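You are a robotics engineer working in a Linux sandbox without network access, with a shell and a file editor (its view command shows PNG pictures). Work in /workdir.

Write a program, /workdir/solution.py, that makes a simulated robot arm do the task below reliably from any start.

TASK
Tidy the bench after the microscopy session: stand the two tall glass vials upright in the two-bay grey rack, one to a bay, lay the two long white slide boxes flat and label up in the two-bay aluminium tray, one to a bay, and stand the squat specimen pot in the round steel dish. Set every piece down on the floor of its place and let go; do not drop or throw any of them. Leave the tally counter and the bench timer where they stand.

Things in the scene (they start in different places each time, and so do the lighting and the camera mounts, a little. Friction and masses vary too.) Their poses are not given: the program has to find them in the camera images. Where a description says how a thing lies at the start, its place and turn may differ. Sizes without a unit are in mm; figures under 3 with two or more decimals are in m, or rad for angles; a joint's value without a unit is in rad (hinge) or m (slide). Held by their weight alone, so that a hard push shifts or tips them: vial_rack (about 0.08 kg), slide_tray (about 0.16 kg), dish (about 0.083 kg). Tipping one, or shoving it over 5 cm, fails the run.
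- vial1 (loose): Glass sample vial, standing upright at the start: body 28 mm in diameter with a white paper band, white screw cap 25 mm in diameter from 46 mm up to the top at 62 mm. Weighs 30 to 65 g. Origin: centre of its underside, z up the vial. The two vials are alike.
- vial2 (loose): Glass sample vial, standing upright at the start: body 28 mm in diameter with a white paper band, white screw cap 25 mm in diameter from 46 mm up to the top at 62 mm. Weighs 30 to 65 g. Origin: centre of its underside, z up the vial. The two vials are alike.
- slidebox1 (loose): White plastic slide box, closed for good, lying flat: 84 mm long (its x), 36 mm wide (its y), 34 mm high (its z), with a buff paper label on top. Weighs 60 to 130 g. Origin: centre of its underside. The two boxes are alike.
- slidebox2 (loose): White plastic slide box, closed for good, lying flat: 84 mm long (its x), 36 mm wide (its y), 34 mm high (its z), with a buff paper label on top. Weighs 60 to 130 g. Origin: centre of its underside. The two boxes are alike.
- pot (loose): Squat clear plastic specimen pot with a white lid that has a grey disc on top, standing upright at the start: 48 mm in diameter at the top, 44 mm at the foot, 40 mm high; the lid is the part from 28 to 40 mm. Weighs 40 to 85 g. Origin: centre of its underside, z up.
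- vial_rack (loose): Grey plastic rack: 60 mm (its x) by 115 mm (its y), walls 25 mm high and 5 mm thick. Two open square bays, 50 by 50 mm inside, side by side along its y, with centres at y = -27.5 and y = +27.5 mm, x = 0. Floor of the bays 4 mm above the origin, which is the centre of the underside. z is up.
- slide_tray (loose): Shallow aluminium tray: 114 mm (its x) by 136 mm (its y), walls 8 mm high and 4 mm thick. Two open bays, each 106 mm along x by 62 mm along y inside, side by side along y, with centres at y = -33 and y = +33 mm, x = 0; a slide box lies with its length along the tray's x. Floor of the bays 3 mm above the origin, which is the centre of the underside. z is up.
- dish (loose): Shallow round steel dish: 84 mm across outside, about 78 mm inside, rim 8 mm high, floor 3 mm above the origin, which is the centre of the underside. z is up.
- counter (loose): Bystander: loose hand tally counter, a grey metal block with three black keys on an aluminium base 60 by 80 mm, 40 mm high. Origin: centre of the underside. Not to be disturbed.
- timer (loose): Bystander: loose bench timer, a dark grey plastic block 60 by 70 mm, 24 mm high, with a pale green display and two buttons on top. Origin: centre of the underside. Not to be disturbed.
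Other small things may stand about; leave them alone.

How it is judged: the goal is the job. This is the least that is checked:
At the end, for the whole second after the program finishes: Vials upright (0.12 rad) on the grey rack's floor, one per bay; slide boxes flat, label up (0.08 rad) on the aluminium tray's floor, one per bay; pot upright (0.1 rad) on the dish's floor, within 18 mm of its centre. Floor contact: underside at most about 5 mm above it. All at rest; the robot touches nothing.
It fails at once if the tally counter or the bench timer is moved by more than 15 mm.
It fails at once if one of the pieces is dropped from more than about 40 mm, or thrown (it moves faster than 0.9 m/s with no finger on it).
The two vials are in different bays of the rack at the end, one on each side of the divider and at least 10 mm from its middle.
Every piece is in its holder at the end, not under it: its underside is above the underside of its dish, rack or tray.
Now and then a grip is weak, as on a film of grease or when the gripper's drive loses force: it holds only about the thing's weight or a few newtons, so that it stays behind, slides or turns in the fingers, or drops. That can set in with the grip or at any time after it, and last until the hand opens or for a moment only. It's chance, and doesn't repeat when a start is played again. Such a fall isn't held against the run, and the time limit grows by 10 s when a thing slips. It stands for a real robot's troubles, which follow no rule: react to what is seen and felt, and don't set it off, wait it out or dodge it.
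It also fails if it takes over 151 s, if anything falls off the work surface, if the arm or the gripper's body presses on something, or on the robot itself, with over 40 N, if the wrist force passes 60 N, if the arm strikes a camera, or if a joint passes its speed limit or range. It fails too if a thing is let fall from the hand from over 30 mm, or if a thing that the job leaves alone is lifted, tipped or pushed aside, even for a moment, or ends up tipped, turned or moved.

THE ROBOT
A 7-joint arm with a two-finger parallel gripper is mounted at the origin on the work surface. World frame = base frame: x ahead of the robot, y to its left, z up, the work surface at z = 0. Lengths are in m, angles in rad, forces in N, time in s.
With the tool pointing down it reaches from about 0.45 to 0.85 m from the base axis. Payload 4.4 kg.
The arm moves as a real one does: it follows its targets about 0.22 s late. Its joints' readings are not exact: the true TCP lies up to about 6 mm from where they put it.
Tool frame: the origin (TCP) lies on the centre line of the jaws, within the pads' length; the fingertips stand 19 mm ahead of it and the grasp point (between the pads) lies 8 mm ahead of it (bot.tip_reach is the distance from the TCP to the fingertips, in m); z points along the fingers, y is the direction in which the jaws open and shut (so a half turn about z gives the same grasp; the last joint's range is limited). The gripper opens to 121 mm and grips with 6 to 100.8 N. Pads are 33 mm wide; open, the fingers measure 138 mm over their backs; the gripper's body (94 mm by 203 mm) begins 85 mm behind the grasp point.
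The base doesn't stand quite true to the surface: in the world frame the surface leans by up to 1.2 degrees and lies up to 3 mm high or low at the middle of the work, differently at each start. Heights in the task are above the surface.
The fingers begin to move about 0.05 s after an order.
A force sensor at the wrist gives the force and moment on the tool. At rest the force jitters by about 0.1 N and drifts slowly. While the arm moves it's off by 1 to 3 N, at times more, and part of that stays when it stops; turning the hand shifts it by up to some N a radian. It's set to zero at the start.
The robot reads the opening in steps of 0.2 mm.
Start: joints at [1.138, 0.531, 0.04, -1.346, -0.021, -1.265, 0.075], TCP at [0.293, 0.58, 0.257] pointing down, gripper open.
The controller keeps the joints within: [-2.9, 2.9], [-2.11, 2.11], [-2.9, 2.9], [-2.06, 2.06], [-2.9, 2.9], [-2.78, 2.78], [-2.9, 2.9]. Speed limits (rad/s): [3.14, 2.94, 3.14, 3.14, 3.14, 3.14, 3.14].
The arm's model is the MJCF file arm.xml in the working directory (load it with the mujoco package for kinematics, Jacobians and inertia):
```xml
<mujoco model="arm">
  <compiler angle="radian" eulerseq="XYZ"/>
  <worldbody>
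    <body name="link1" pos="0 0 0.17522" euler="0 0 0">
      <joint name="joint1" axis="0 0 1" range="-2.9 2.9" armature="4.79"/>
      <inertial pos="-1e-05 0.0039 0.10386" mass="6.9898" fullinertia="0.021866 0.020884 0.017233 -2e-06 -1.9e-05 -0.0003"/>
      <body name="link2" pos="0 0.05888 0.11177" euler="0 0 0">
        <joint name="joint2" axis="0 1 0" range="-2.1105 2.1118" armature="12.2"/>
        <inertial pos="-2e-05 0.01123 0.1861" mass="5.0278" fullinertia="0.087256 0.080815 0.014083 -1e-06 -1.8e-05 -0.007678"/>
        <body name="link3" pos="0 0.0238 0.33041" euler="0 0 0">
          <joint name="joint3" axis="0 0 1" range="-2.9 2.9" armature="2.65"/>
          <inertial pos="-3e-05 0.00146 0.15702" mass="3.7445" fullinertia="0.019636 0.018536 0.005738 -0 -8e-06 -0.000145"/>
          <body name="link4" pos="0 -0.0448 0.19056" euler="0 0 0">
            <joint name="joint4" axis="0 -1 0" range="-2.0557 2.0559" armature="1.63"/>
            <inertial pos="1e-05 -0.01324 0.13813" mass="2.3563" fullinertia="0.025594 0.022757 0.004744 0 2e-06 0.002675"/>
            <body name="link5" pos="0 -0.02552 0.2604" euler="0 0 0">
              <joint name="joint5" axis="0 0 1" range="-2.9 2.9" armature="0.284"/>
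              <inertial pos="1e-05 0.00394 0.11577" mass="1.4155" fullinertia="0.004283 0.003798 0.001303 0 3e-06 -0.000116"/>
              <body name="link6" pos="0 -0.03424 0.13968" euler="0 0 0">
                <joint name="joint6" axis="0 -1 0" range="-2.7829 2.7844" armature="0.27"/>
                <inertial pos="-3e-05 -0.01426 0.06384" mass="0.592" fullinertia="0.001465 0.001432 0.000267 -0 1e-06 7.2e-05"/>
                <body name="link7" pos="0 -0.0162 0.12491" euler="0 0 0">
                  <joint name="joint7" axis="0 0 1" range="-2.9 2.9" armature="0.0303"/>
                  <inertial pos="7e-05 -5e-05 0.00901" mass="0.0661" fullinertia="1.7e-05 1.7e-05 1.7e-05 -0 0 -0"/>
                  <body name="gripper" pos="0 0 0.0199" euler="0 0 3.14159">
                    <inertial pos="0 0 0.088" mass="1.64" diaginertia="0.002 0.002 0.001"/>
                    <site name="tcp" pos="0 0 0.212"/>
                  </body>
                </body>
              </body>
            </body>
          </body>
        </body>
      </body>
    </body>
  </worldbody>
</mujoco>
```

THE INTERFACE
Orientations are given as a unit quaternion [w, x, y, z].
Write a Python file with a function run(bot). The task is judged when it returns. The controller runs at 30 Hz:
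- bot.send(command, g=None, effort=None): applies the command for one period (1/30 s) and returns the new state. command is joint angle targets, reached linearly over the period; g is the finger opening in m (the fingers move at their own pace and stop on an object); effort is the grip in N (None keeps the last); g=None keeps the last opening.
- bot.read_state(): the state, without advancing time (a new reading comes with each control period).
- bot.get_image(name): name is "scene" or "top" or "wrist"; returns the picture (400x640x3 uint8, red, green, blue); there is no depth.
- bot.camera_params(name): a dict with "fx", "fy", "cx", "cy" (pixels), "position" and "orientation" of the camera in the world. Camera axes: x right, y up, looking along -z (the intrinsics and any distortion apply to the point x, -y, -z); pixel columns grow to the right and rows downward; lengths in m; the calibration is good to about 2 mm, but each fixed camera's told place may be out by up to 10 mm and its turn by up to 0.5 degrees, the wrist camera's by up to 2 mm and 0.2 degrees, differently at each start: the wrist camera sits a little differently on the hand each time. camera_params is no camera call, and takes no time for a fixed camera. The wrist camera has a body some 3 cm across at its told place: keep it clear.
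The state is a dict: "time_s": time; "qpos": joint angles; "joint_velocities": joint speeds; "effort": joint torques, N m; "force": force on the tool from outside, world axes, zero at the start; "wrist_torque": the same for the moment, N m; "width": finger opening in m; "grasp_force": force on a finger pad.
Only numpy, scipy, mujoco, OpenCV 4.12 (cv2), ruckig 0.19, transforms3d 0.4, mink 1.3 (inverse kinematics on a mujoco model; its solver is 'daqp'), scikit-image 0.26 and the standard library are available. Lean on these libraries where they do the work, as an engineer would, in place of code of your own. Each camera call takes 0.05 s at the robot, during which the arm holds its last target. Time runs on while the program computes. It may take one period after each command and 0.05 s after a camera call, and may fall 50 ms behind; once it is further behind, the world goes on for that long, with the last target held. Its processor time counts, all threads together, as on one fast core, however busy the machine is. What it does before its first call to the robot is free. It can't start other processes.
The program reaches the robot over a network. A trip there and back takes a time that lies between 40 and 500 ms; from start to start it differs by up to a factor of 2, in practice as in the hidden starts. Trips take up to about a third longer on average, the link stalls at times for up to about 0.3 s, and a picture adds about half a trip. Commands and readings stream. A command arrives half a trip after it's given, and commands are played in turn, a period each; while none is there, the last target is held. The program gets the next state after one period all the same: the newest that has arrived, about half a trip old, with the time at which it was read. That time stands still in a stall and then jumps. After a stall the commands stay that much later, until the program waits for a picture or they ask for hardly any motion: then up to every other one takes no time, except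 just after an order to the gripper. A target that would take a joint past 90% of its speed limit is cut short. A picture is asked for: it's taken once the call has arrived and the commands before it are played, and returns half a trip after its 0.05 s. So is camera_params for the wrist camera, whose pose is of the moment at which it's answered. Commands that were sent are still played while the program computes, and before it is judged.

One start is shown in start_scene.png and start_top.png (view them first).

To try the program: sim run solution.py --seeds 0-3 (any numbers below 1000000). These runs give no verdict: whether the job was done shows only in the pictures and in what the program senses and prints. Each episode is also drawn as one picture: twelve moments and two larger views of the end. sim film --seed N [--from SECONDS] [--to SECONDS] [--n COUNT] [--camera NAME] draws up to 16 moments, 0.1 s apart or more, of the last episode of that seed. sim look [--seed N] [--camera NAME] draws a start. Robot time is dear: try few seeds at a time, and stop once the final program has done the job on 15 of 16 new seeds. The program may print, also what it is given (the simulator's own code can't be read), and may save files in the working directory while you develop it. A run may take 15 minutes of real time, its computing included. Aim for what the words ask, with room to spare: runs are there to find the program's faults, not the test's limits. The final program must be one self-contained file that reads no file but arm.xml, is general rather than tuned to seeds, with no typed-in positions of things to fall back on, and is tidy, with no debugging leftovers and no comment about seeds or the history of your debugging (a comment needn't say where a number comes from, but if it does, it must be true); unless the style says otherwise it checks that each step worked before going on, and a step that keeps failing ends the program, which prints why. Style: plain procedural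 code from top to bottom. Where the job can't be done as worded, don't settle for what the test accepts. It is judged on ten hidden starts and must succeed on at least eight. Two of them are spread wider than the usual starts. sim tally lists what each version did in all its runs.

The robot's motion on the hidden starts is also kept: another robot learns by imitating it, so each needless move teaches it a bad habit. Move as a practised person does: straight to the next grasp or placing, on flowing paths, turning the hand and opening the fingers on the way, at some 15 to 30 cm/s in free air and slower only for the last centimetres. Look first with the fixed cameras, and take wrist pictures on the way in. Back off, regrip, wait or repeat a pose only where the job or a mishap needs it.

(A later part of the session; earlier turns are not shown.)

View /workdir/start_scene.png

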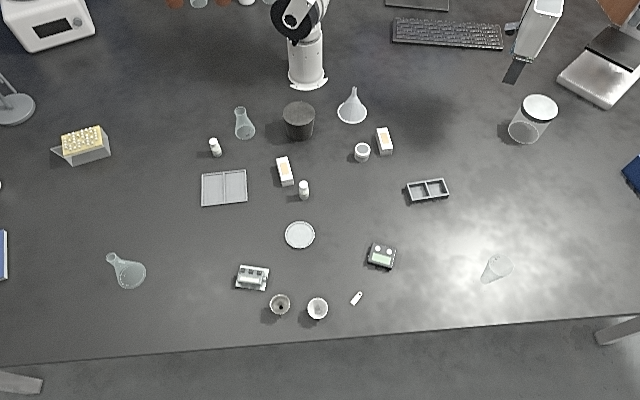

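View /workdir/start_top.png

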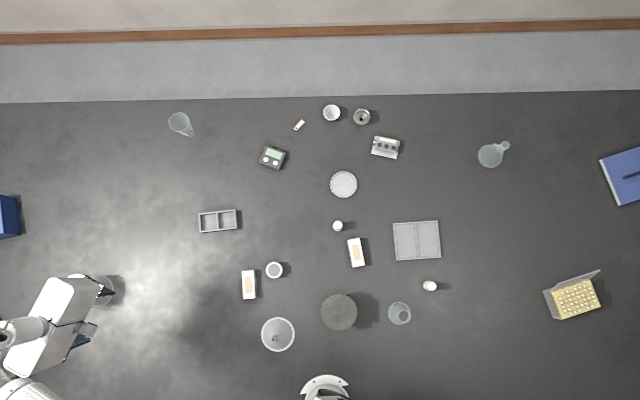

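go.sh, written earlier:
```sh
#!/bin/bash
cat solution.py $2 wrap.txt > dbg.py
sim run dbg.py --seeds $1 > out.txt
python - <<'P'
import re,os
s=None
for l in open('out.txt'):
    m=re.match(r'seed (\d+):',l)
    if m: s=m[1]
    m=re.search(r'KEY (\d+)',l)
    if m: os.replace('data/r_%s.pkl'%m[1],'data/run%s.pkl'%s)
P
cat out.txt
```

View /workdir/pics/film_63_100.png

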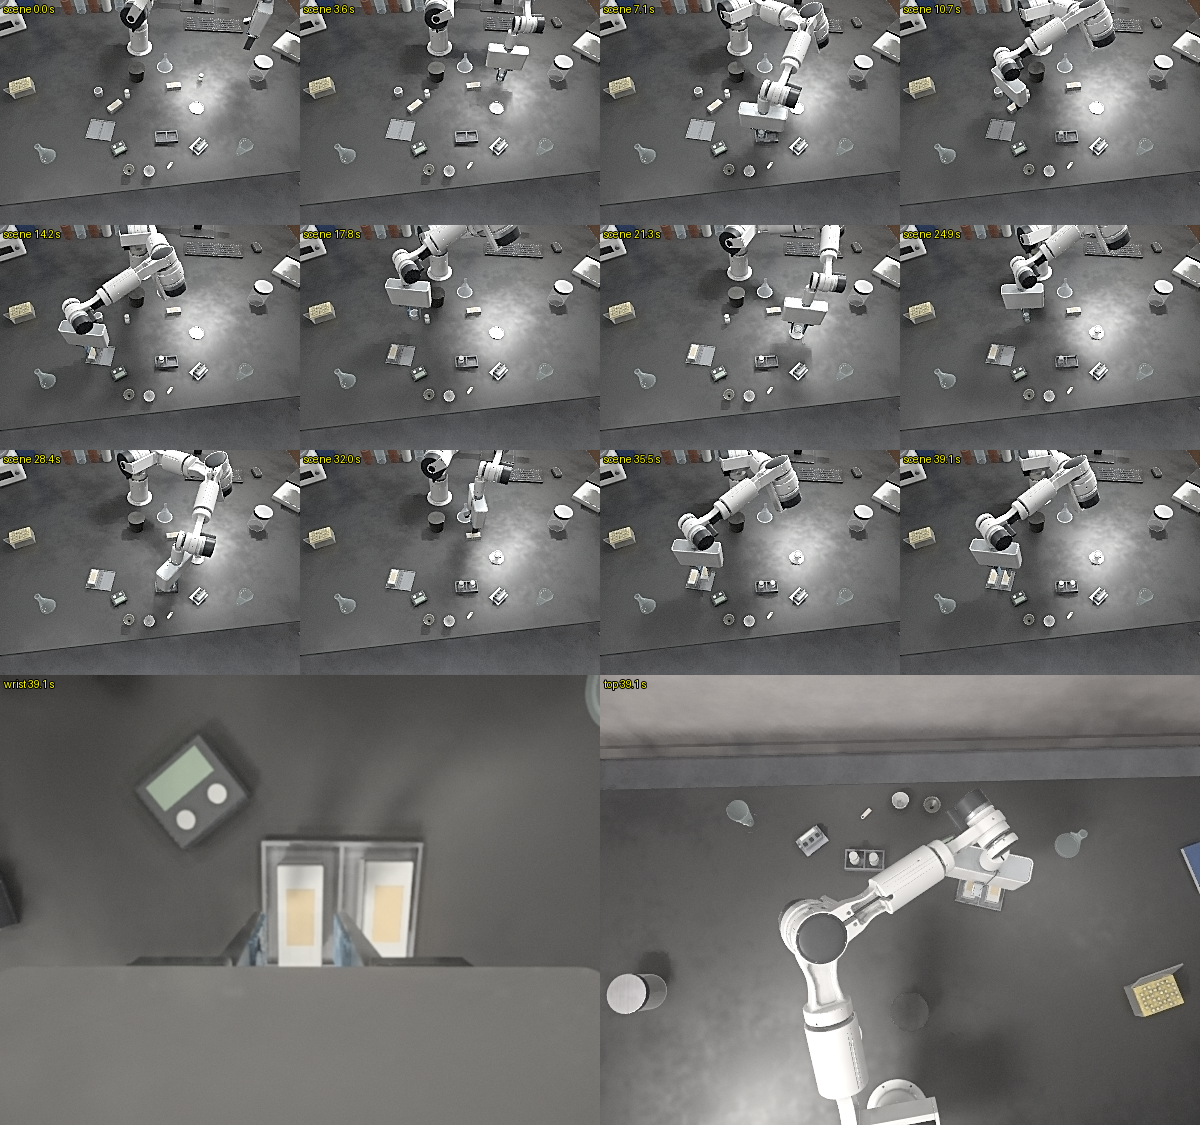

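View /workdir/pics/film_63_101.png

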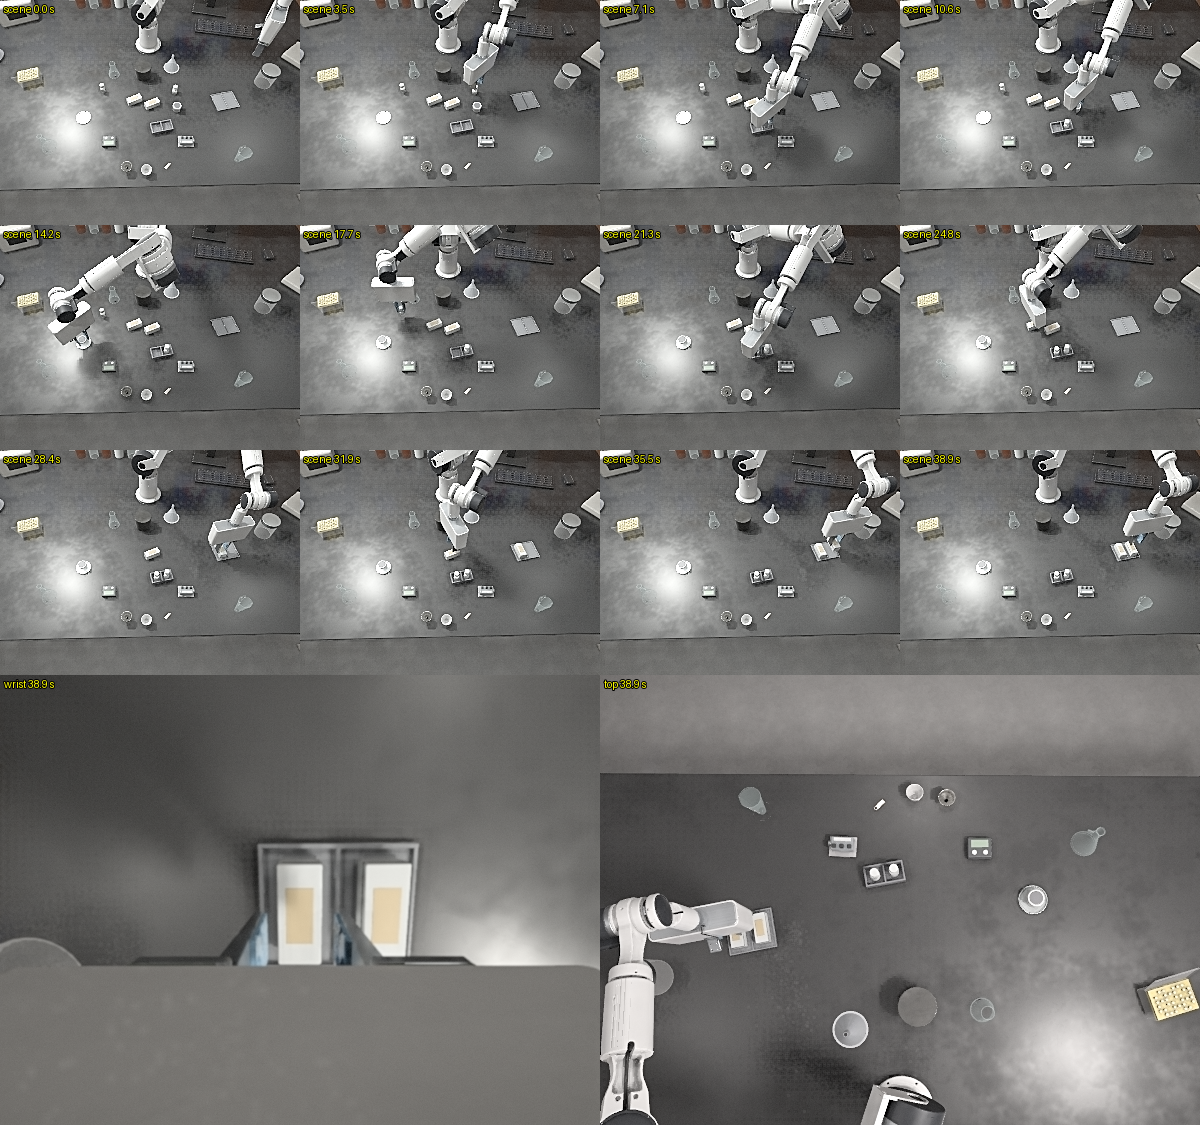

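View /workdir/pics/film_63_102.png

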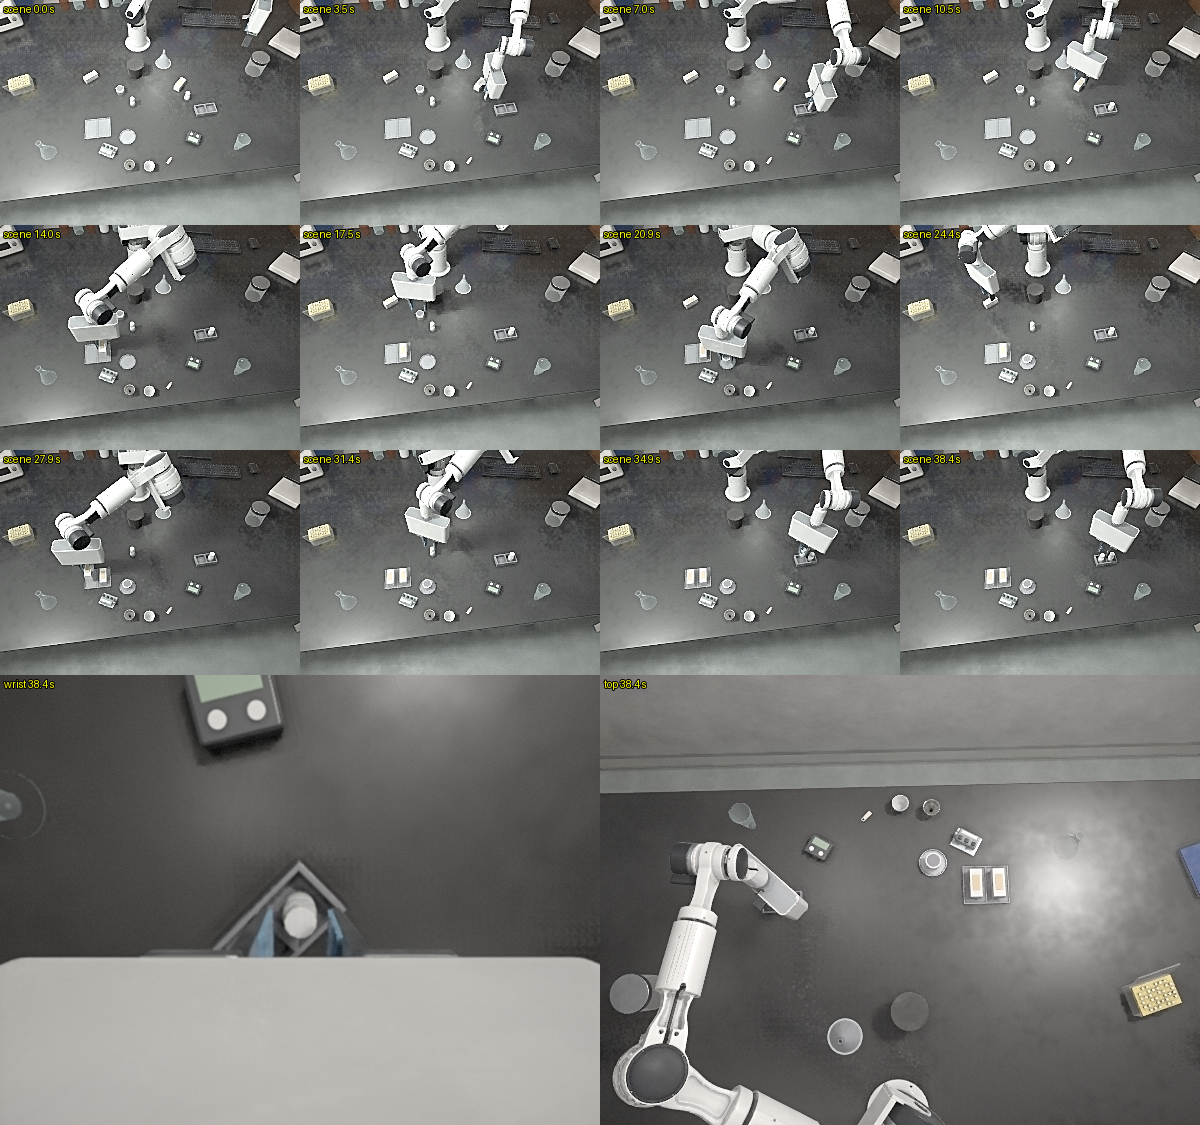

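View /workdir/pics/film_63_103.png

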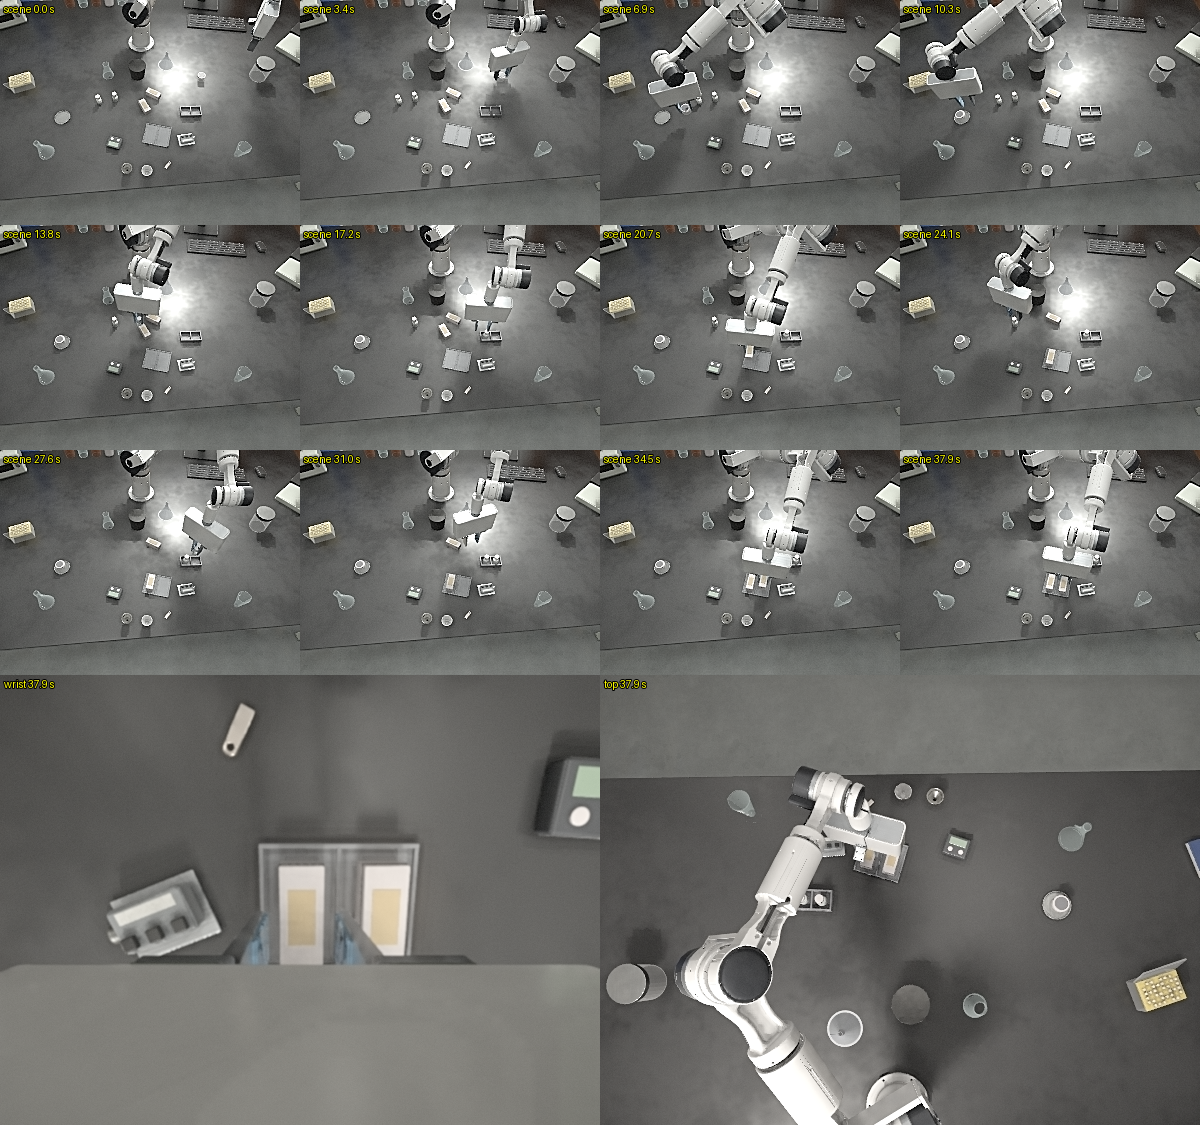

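```bash
cd /workdir && sim film --seed 100 --from 3.5 --to 9.5 --n 16 --camera wrist
```

```text
picture: /workdir/pics/part_2_100.png
```

View /workdir/pics/part_2_100.png

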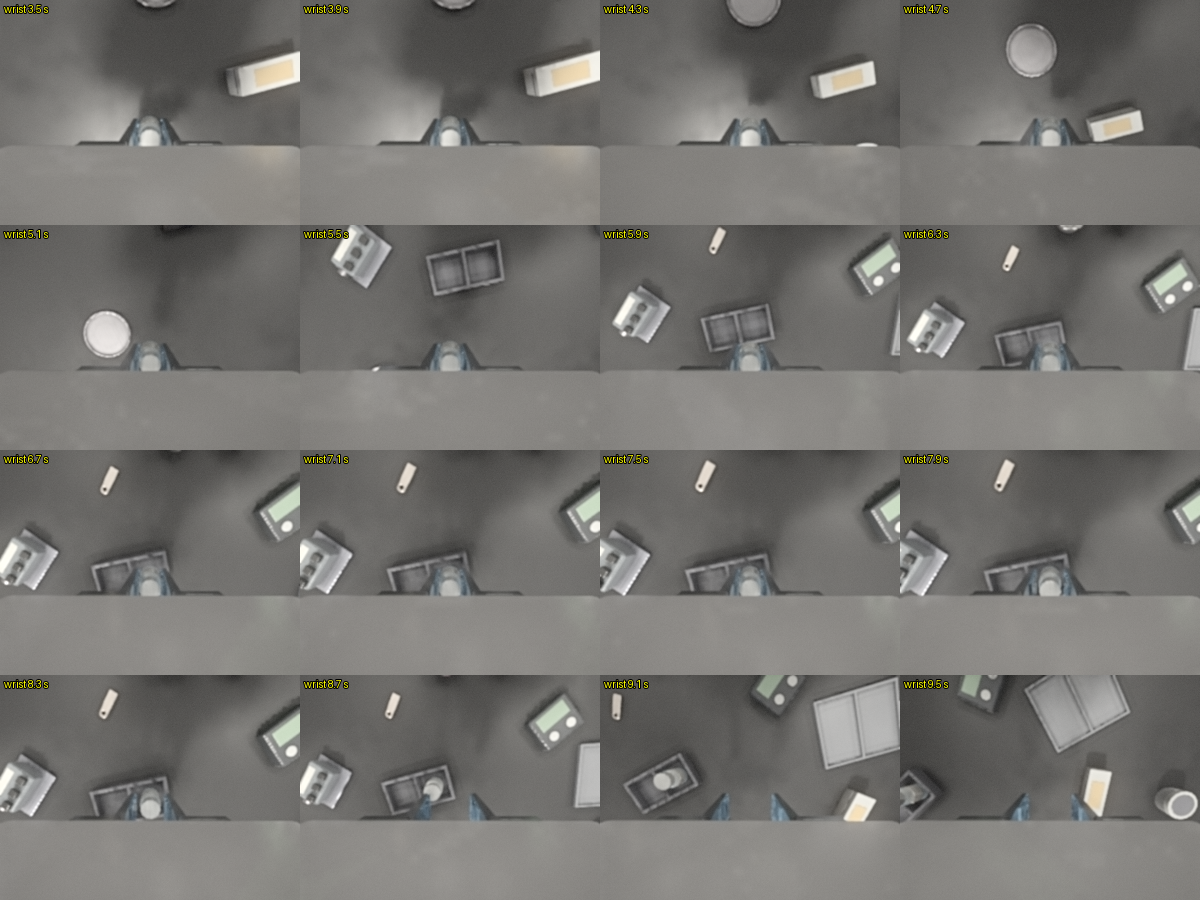

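```bash
cd /workdir && sim film --seed 100 --from 24.5 --to 30.5 --n 16 --camera wrist
```

```text
picture: /workdir/pics/part_3_100.png
```

View /workdir/pics/part_3_100.png

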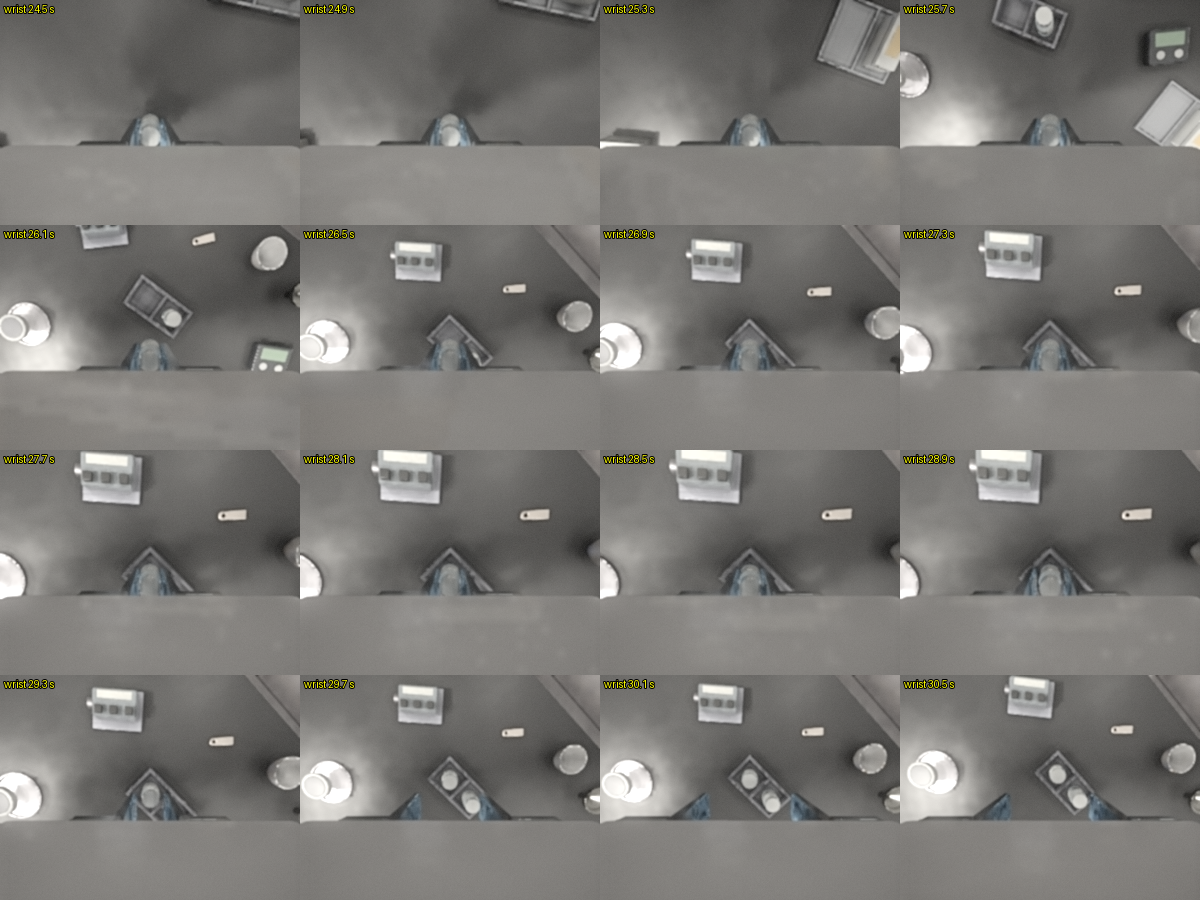

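```bash
cd /workdir && sim run solution.py --seeds 104-107
```

```text
seed 104: ran (40.63 s, 0.3 s of it while the program computed)
  peaks (forces smoothed over 0.04 s; joint_speed as a share of its limit): {'wrist_N': 26.54, 'joint_speed': 0.38}
  printed:
    Trouble with a vial: it slipped out of the fingers.
    Trouble with a vial: the floor was not felt where it should be.
seed 105: ran (35.73 s, 0.27 s of it while the program computed)
  peaks (forces smoothed over 0.04 s; joint_speed as a share of its limit): {'wrist_N': 27.95, 'joint_speed': 0.52}
seed 106: ran (38.71 s, 0.26 s of it while the program computed)
  peaks (forces smoothed over 0.04 s; joint_speed as a share of its limit): {'wrist_N': 27.39, 'joint_speed': 0.52}
seed 107: ran (33.72 s, 0.27 s of it while the program computed)
  peaks (forces smoothed over 0.04 s; joint_speed as a share of its limit): {'wrist_N': 27.53, 'joint_speed': 0.52}
seed 104 drawn, picture: /workdir/pics/film_67_104.png
seed 105 drawn, picture: /workdir/pics/film_67_105.png
seed 106 drawn, picture: /workdir/pics/film_67_106.png
seed 107 drawn, picture: /workdir/pics/film_67_107.png
4 run
```

View /workdir/pics/film_67_104.png

View /workdir/pics/film_67_105.png

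View /workdir/pics/film_67_106.png

View /workdir/pics/film_67_107.png

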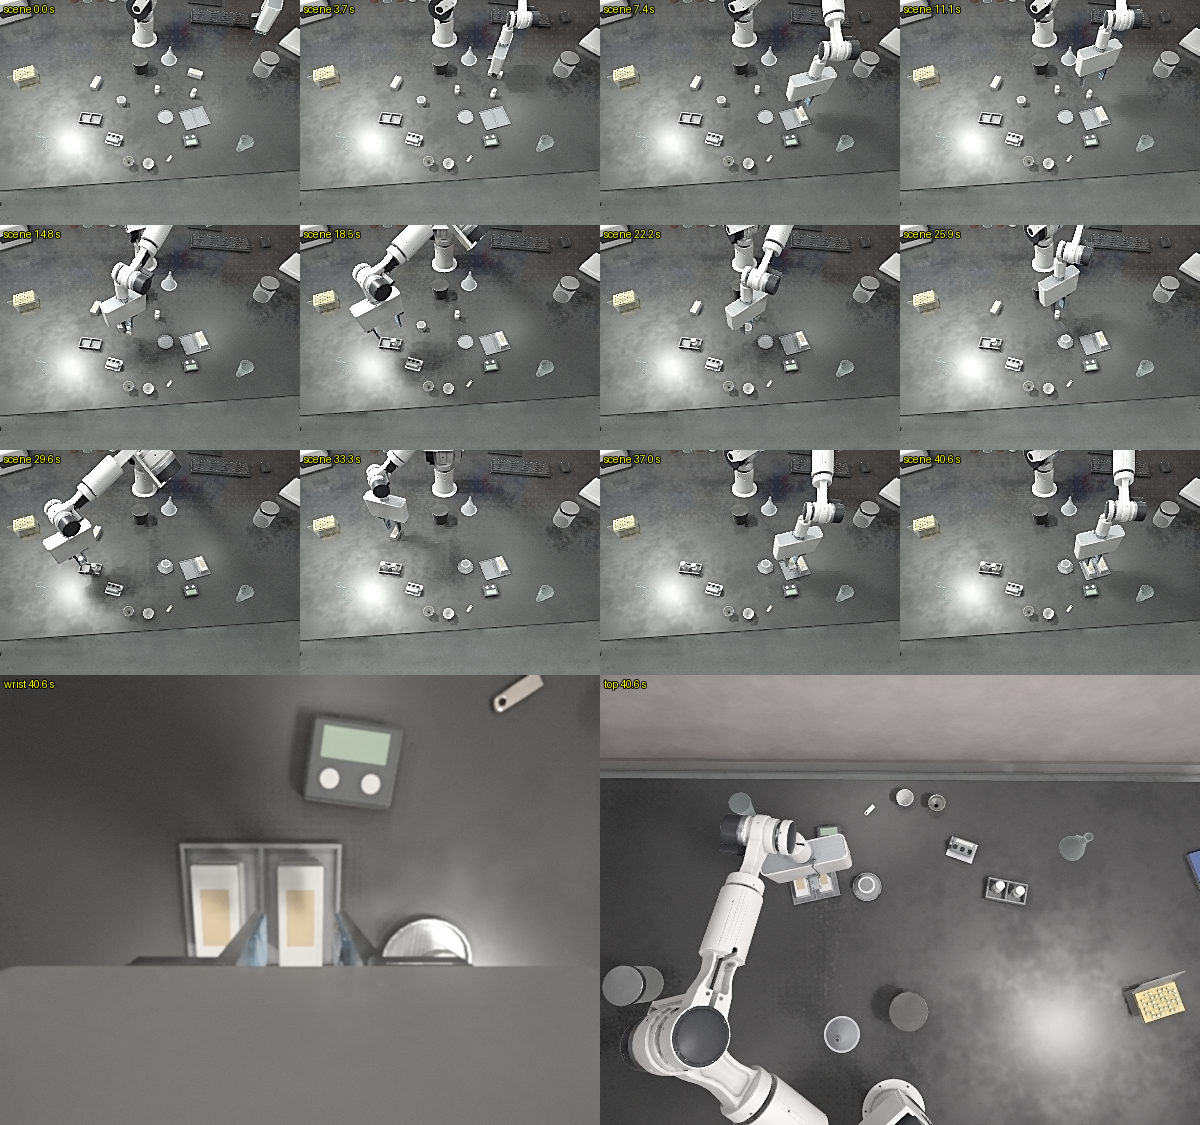

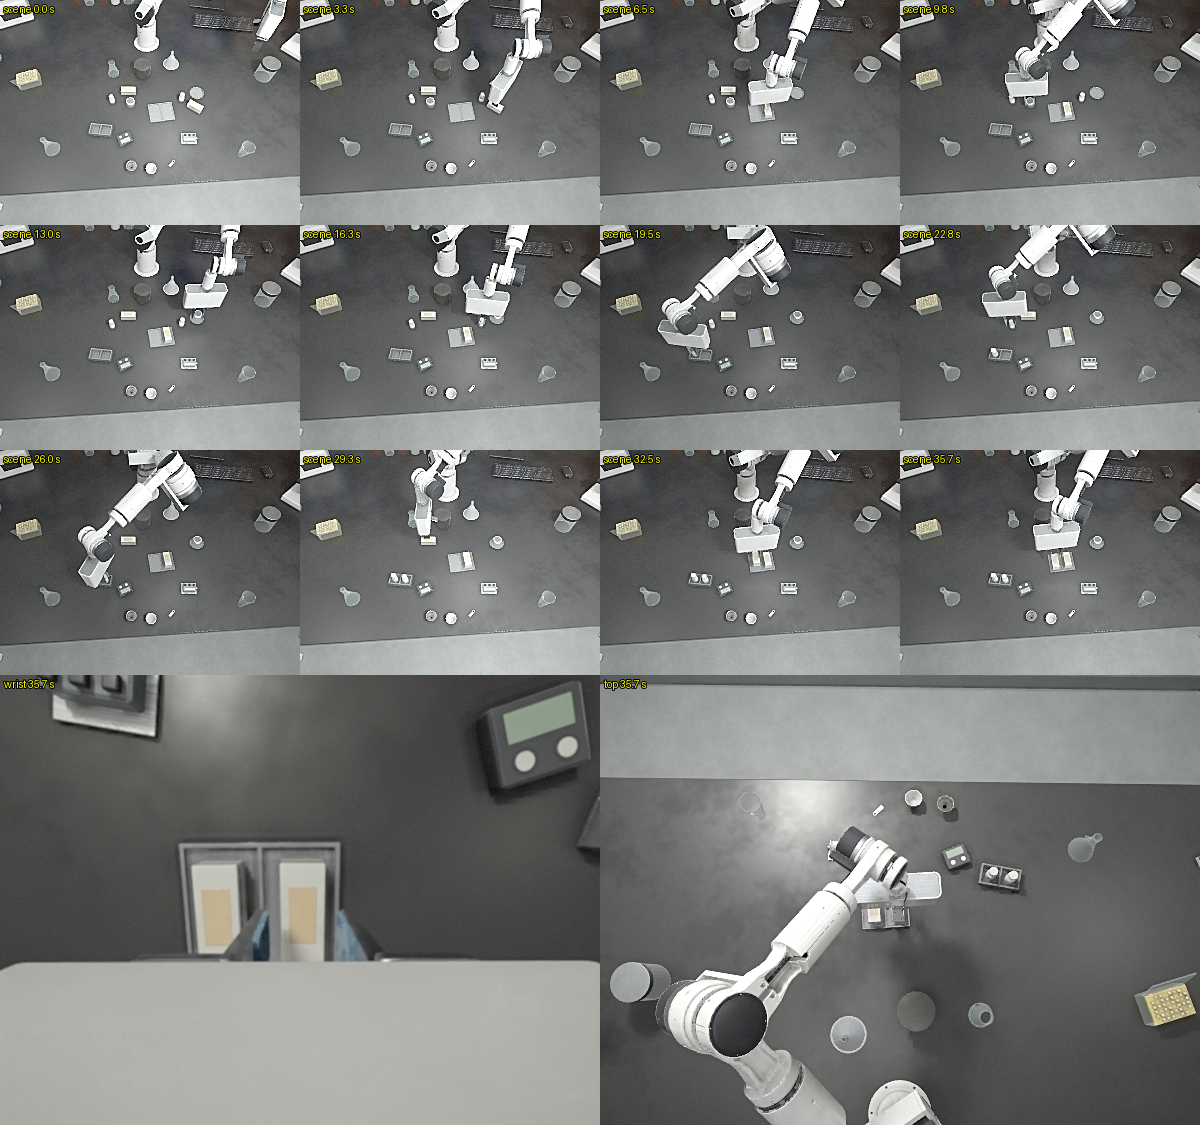

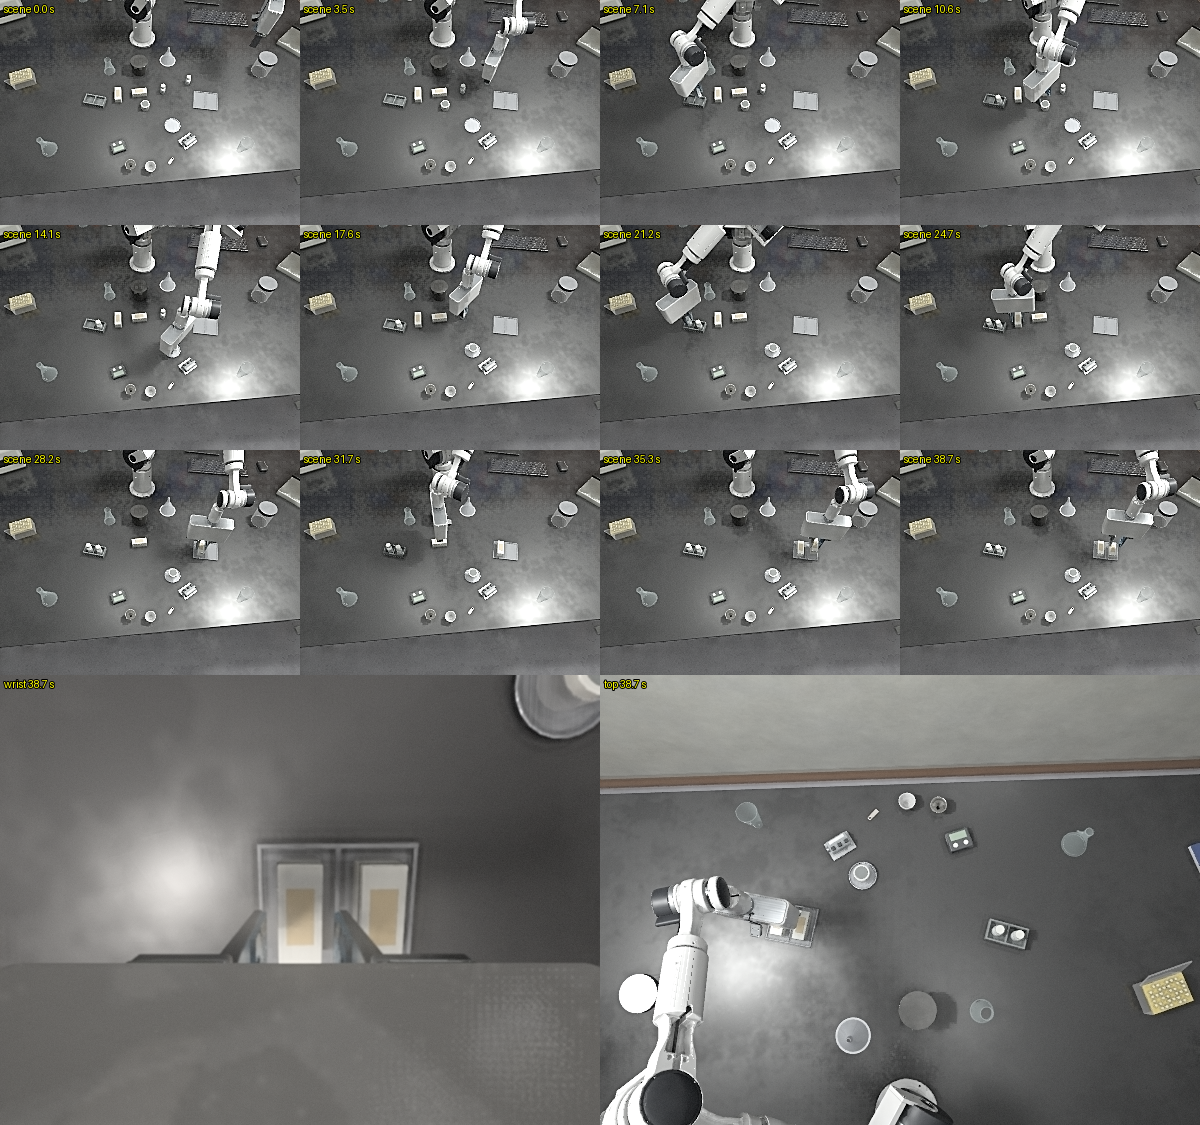

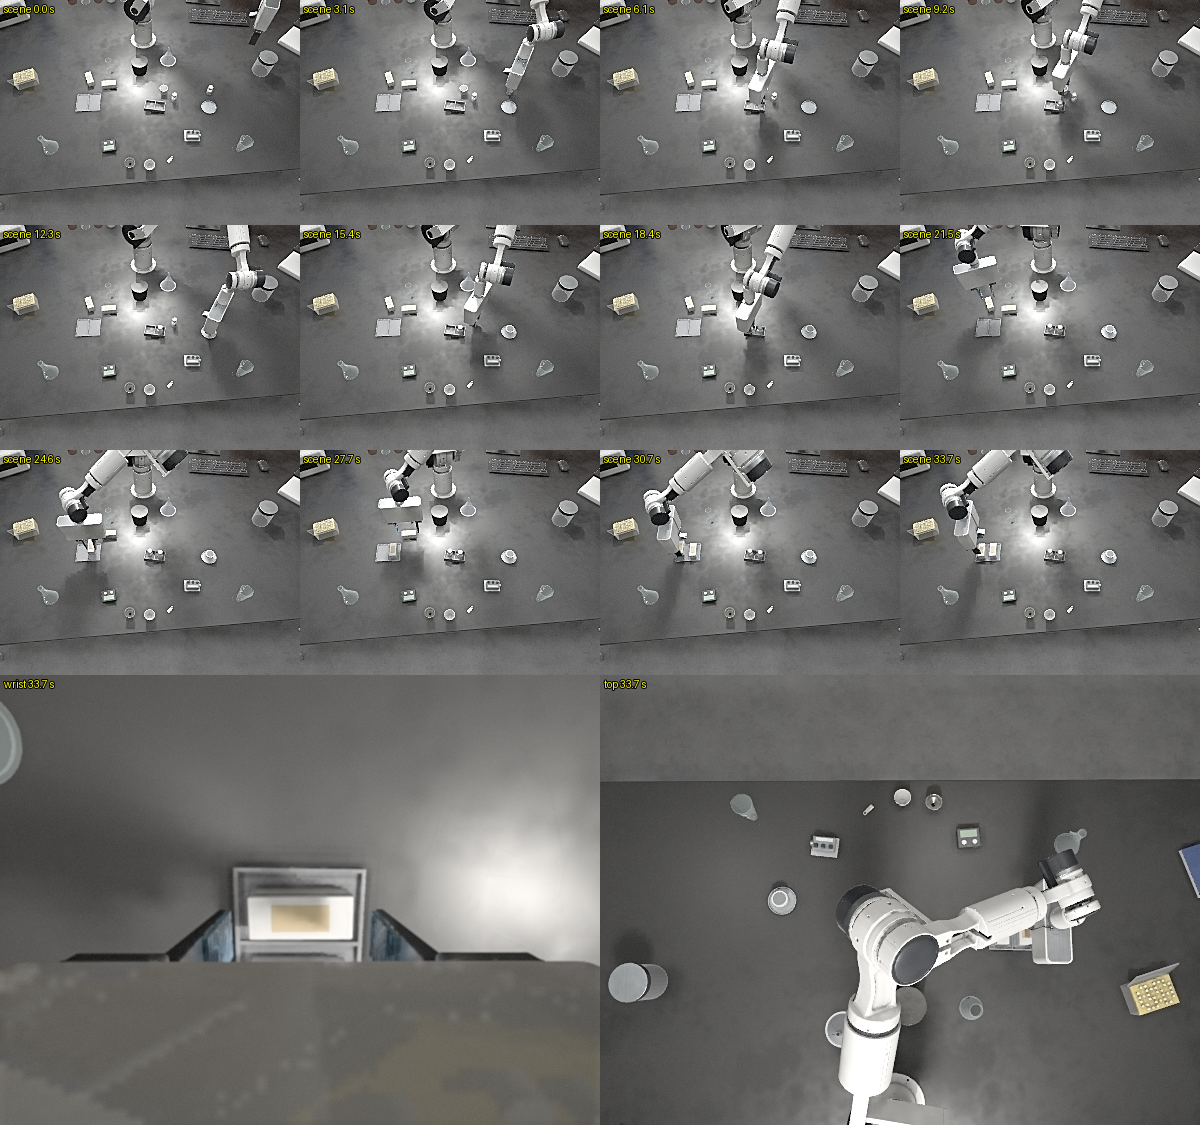

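```bash
cd /workdir && sim film --seed 104 --from 9 --to 18.5 --n 16 --camera wrist; cat trace.py; diff <(grep -v DEBUG withdebug.py) solution.py | wc -l; grep -n DEBUG withdebug.py
```

```text
picture: /workdir/pics/part_4_104.png
import sys,pickle,numpy as np
from kin import fk
L=pickle.load(open('data/run%s.pkl'%sys.argv[1],'rb')); a,b=map(float,sys.argv[2:4]); prev=None
for l in L:
    if l[0]=='send':
        s=l[3]; p,R=fk(s['qpos']); p=p+.008*R[:,2]
        if a<=s['time_s']<=b: print('%.3f'%s['time_s'],np.round(l[4][:3]*1e3,1),np.round(p*1e3,1),'v%.0f'%(np.linalg.norm(p-prev[0])/max(s['time_s']-prev[1],1e-3)*100),s['force'].round(1),s['wrist_torque'].round(2),'g %s w %.1f f %.1f'%(l[2] and round(l[2]*1e3),s['width']*1e3,s['grasp_force']))
        prev=p,s['time_s']
71
444:    print('      locate', name, np.round((fit.pose - guess)[:3] * 1e3, 1), '%.2f %.2f %.1f' % (fit.seen, fit.matched, fit.support))  # DEBUG
658:            print('   touch %.2f z %.1f' % (arm.state['time_s'], height * 1e3), np.round(arm.state['force'], 1), arm.state['width'], arm.grip_faltered)  # DEBUG
685:    print('   grip', arm.state['time_s'], arm.state['width'], '%.1f' % arm.state['grasp_force'])  # DEBUG
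847:    print('   leads', [(round(float(a), 2), np.round(b[:2], 3)) for a, b in leads])  # DEBUG
940:        print('   found', piece.shape, np.round(piece.pose, 3), arm.state['time_s'])  # DEBUG
981:        print(arm.state['time_s'], plan.piece.name, 'w %.3f yaw %.2f %.2f cost %.2f' % (plan.width, plan.pick_yaw, plan.place_yaw, plan.cost))  # DEBUG
```

View /workdir/pics/part_4_104.png

```bash
cd /workdir && cat > touchlog.txt <<'P'


_lower = lower
def lower(goal, doubt=0.0):
    t = arm.state['time_s']
    h = _lower(goal, doubt)
    print('lower %.1f-%.1f' % (t, arm.state['time_s']), 'touch', h and round(h * 1e3, 1), 'doubt', doubt, arm.grip_faltered, arm.state['width'])
    return h
P
./go.sh 100,104 touchlog.txt
```

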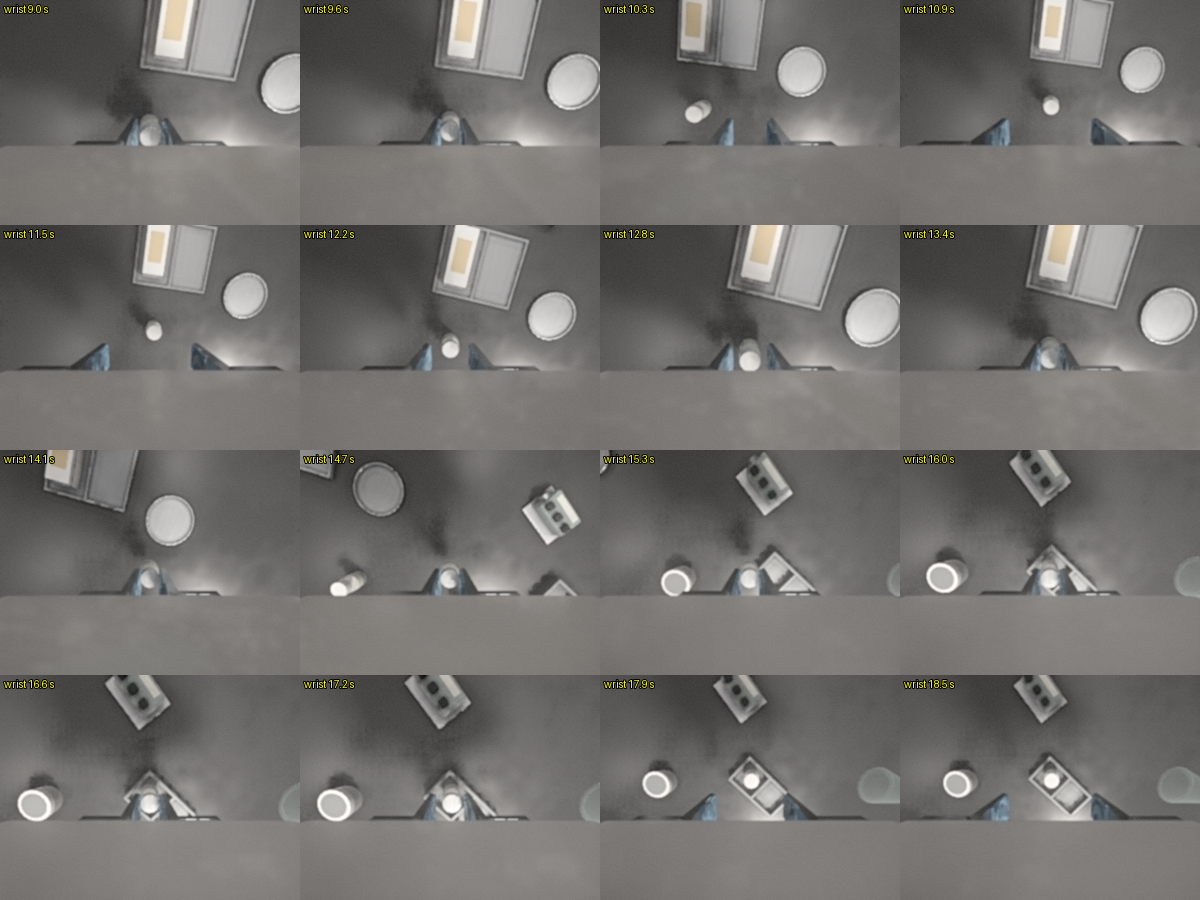

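```text
seed 100: ran (38.13 s, 0.34 s of it while the program computed)
  peaks (forces smoothed over 0.04 s; joint_speed as a share of its limit): {'wrist_N': 22.32, 'joint_speed': 0.38}
  printed:
    KEY 399904
    lower 6.4-7.8 touch -3.9 doubt 0.0 False 0.027450000000000002
    lower 12.6-13.9 touch -0.7 doubt 0.0 False 0.035868
    lower 19.9-21.0 touch 1.3 doubt 0.0 False 0.04758
    lower 27.0-28.4 touch -2.7 doubt 0.0 False 0.027267
    lower 34.6-35.8 touch 1.0 doubt 0.0 False 0.035868
seed 104: ran (39.66 s, 0.38 s of it while the program computed)
  peaks (forces smoothed over 0.04 s; joint_speed as a share of its limit): {'wrist_N': 20.72, 'joint_speed': 0.38}
  printed:
    KEY 402722
    lower 5.3-6.6 touch -1.6 doubt 0.0 False 0.035868
    lower 11.9-13.2 touch -0.2 doubt 0.0 False 0.027267
    lower 18.1-19.4 touch 0.6 doubt 0.0 False 0.04758
    Trouble with a vial: it slipped out of the fingers.
    lower 28.5-29.8 touch -0.6 doubt 0.0 False 0.027084
    lower 36.1-37.5 touch -2.4 doubt 0.0 False 0.035868
seed 100 drawn, picture: /workdir/pics/film_69_100.png
seed 104 drawn, picture: /workdir/pics/film_69_104.png
2 run
```

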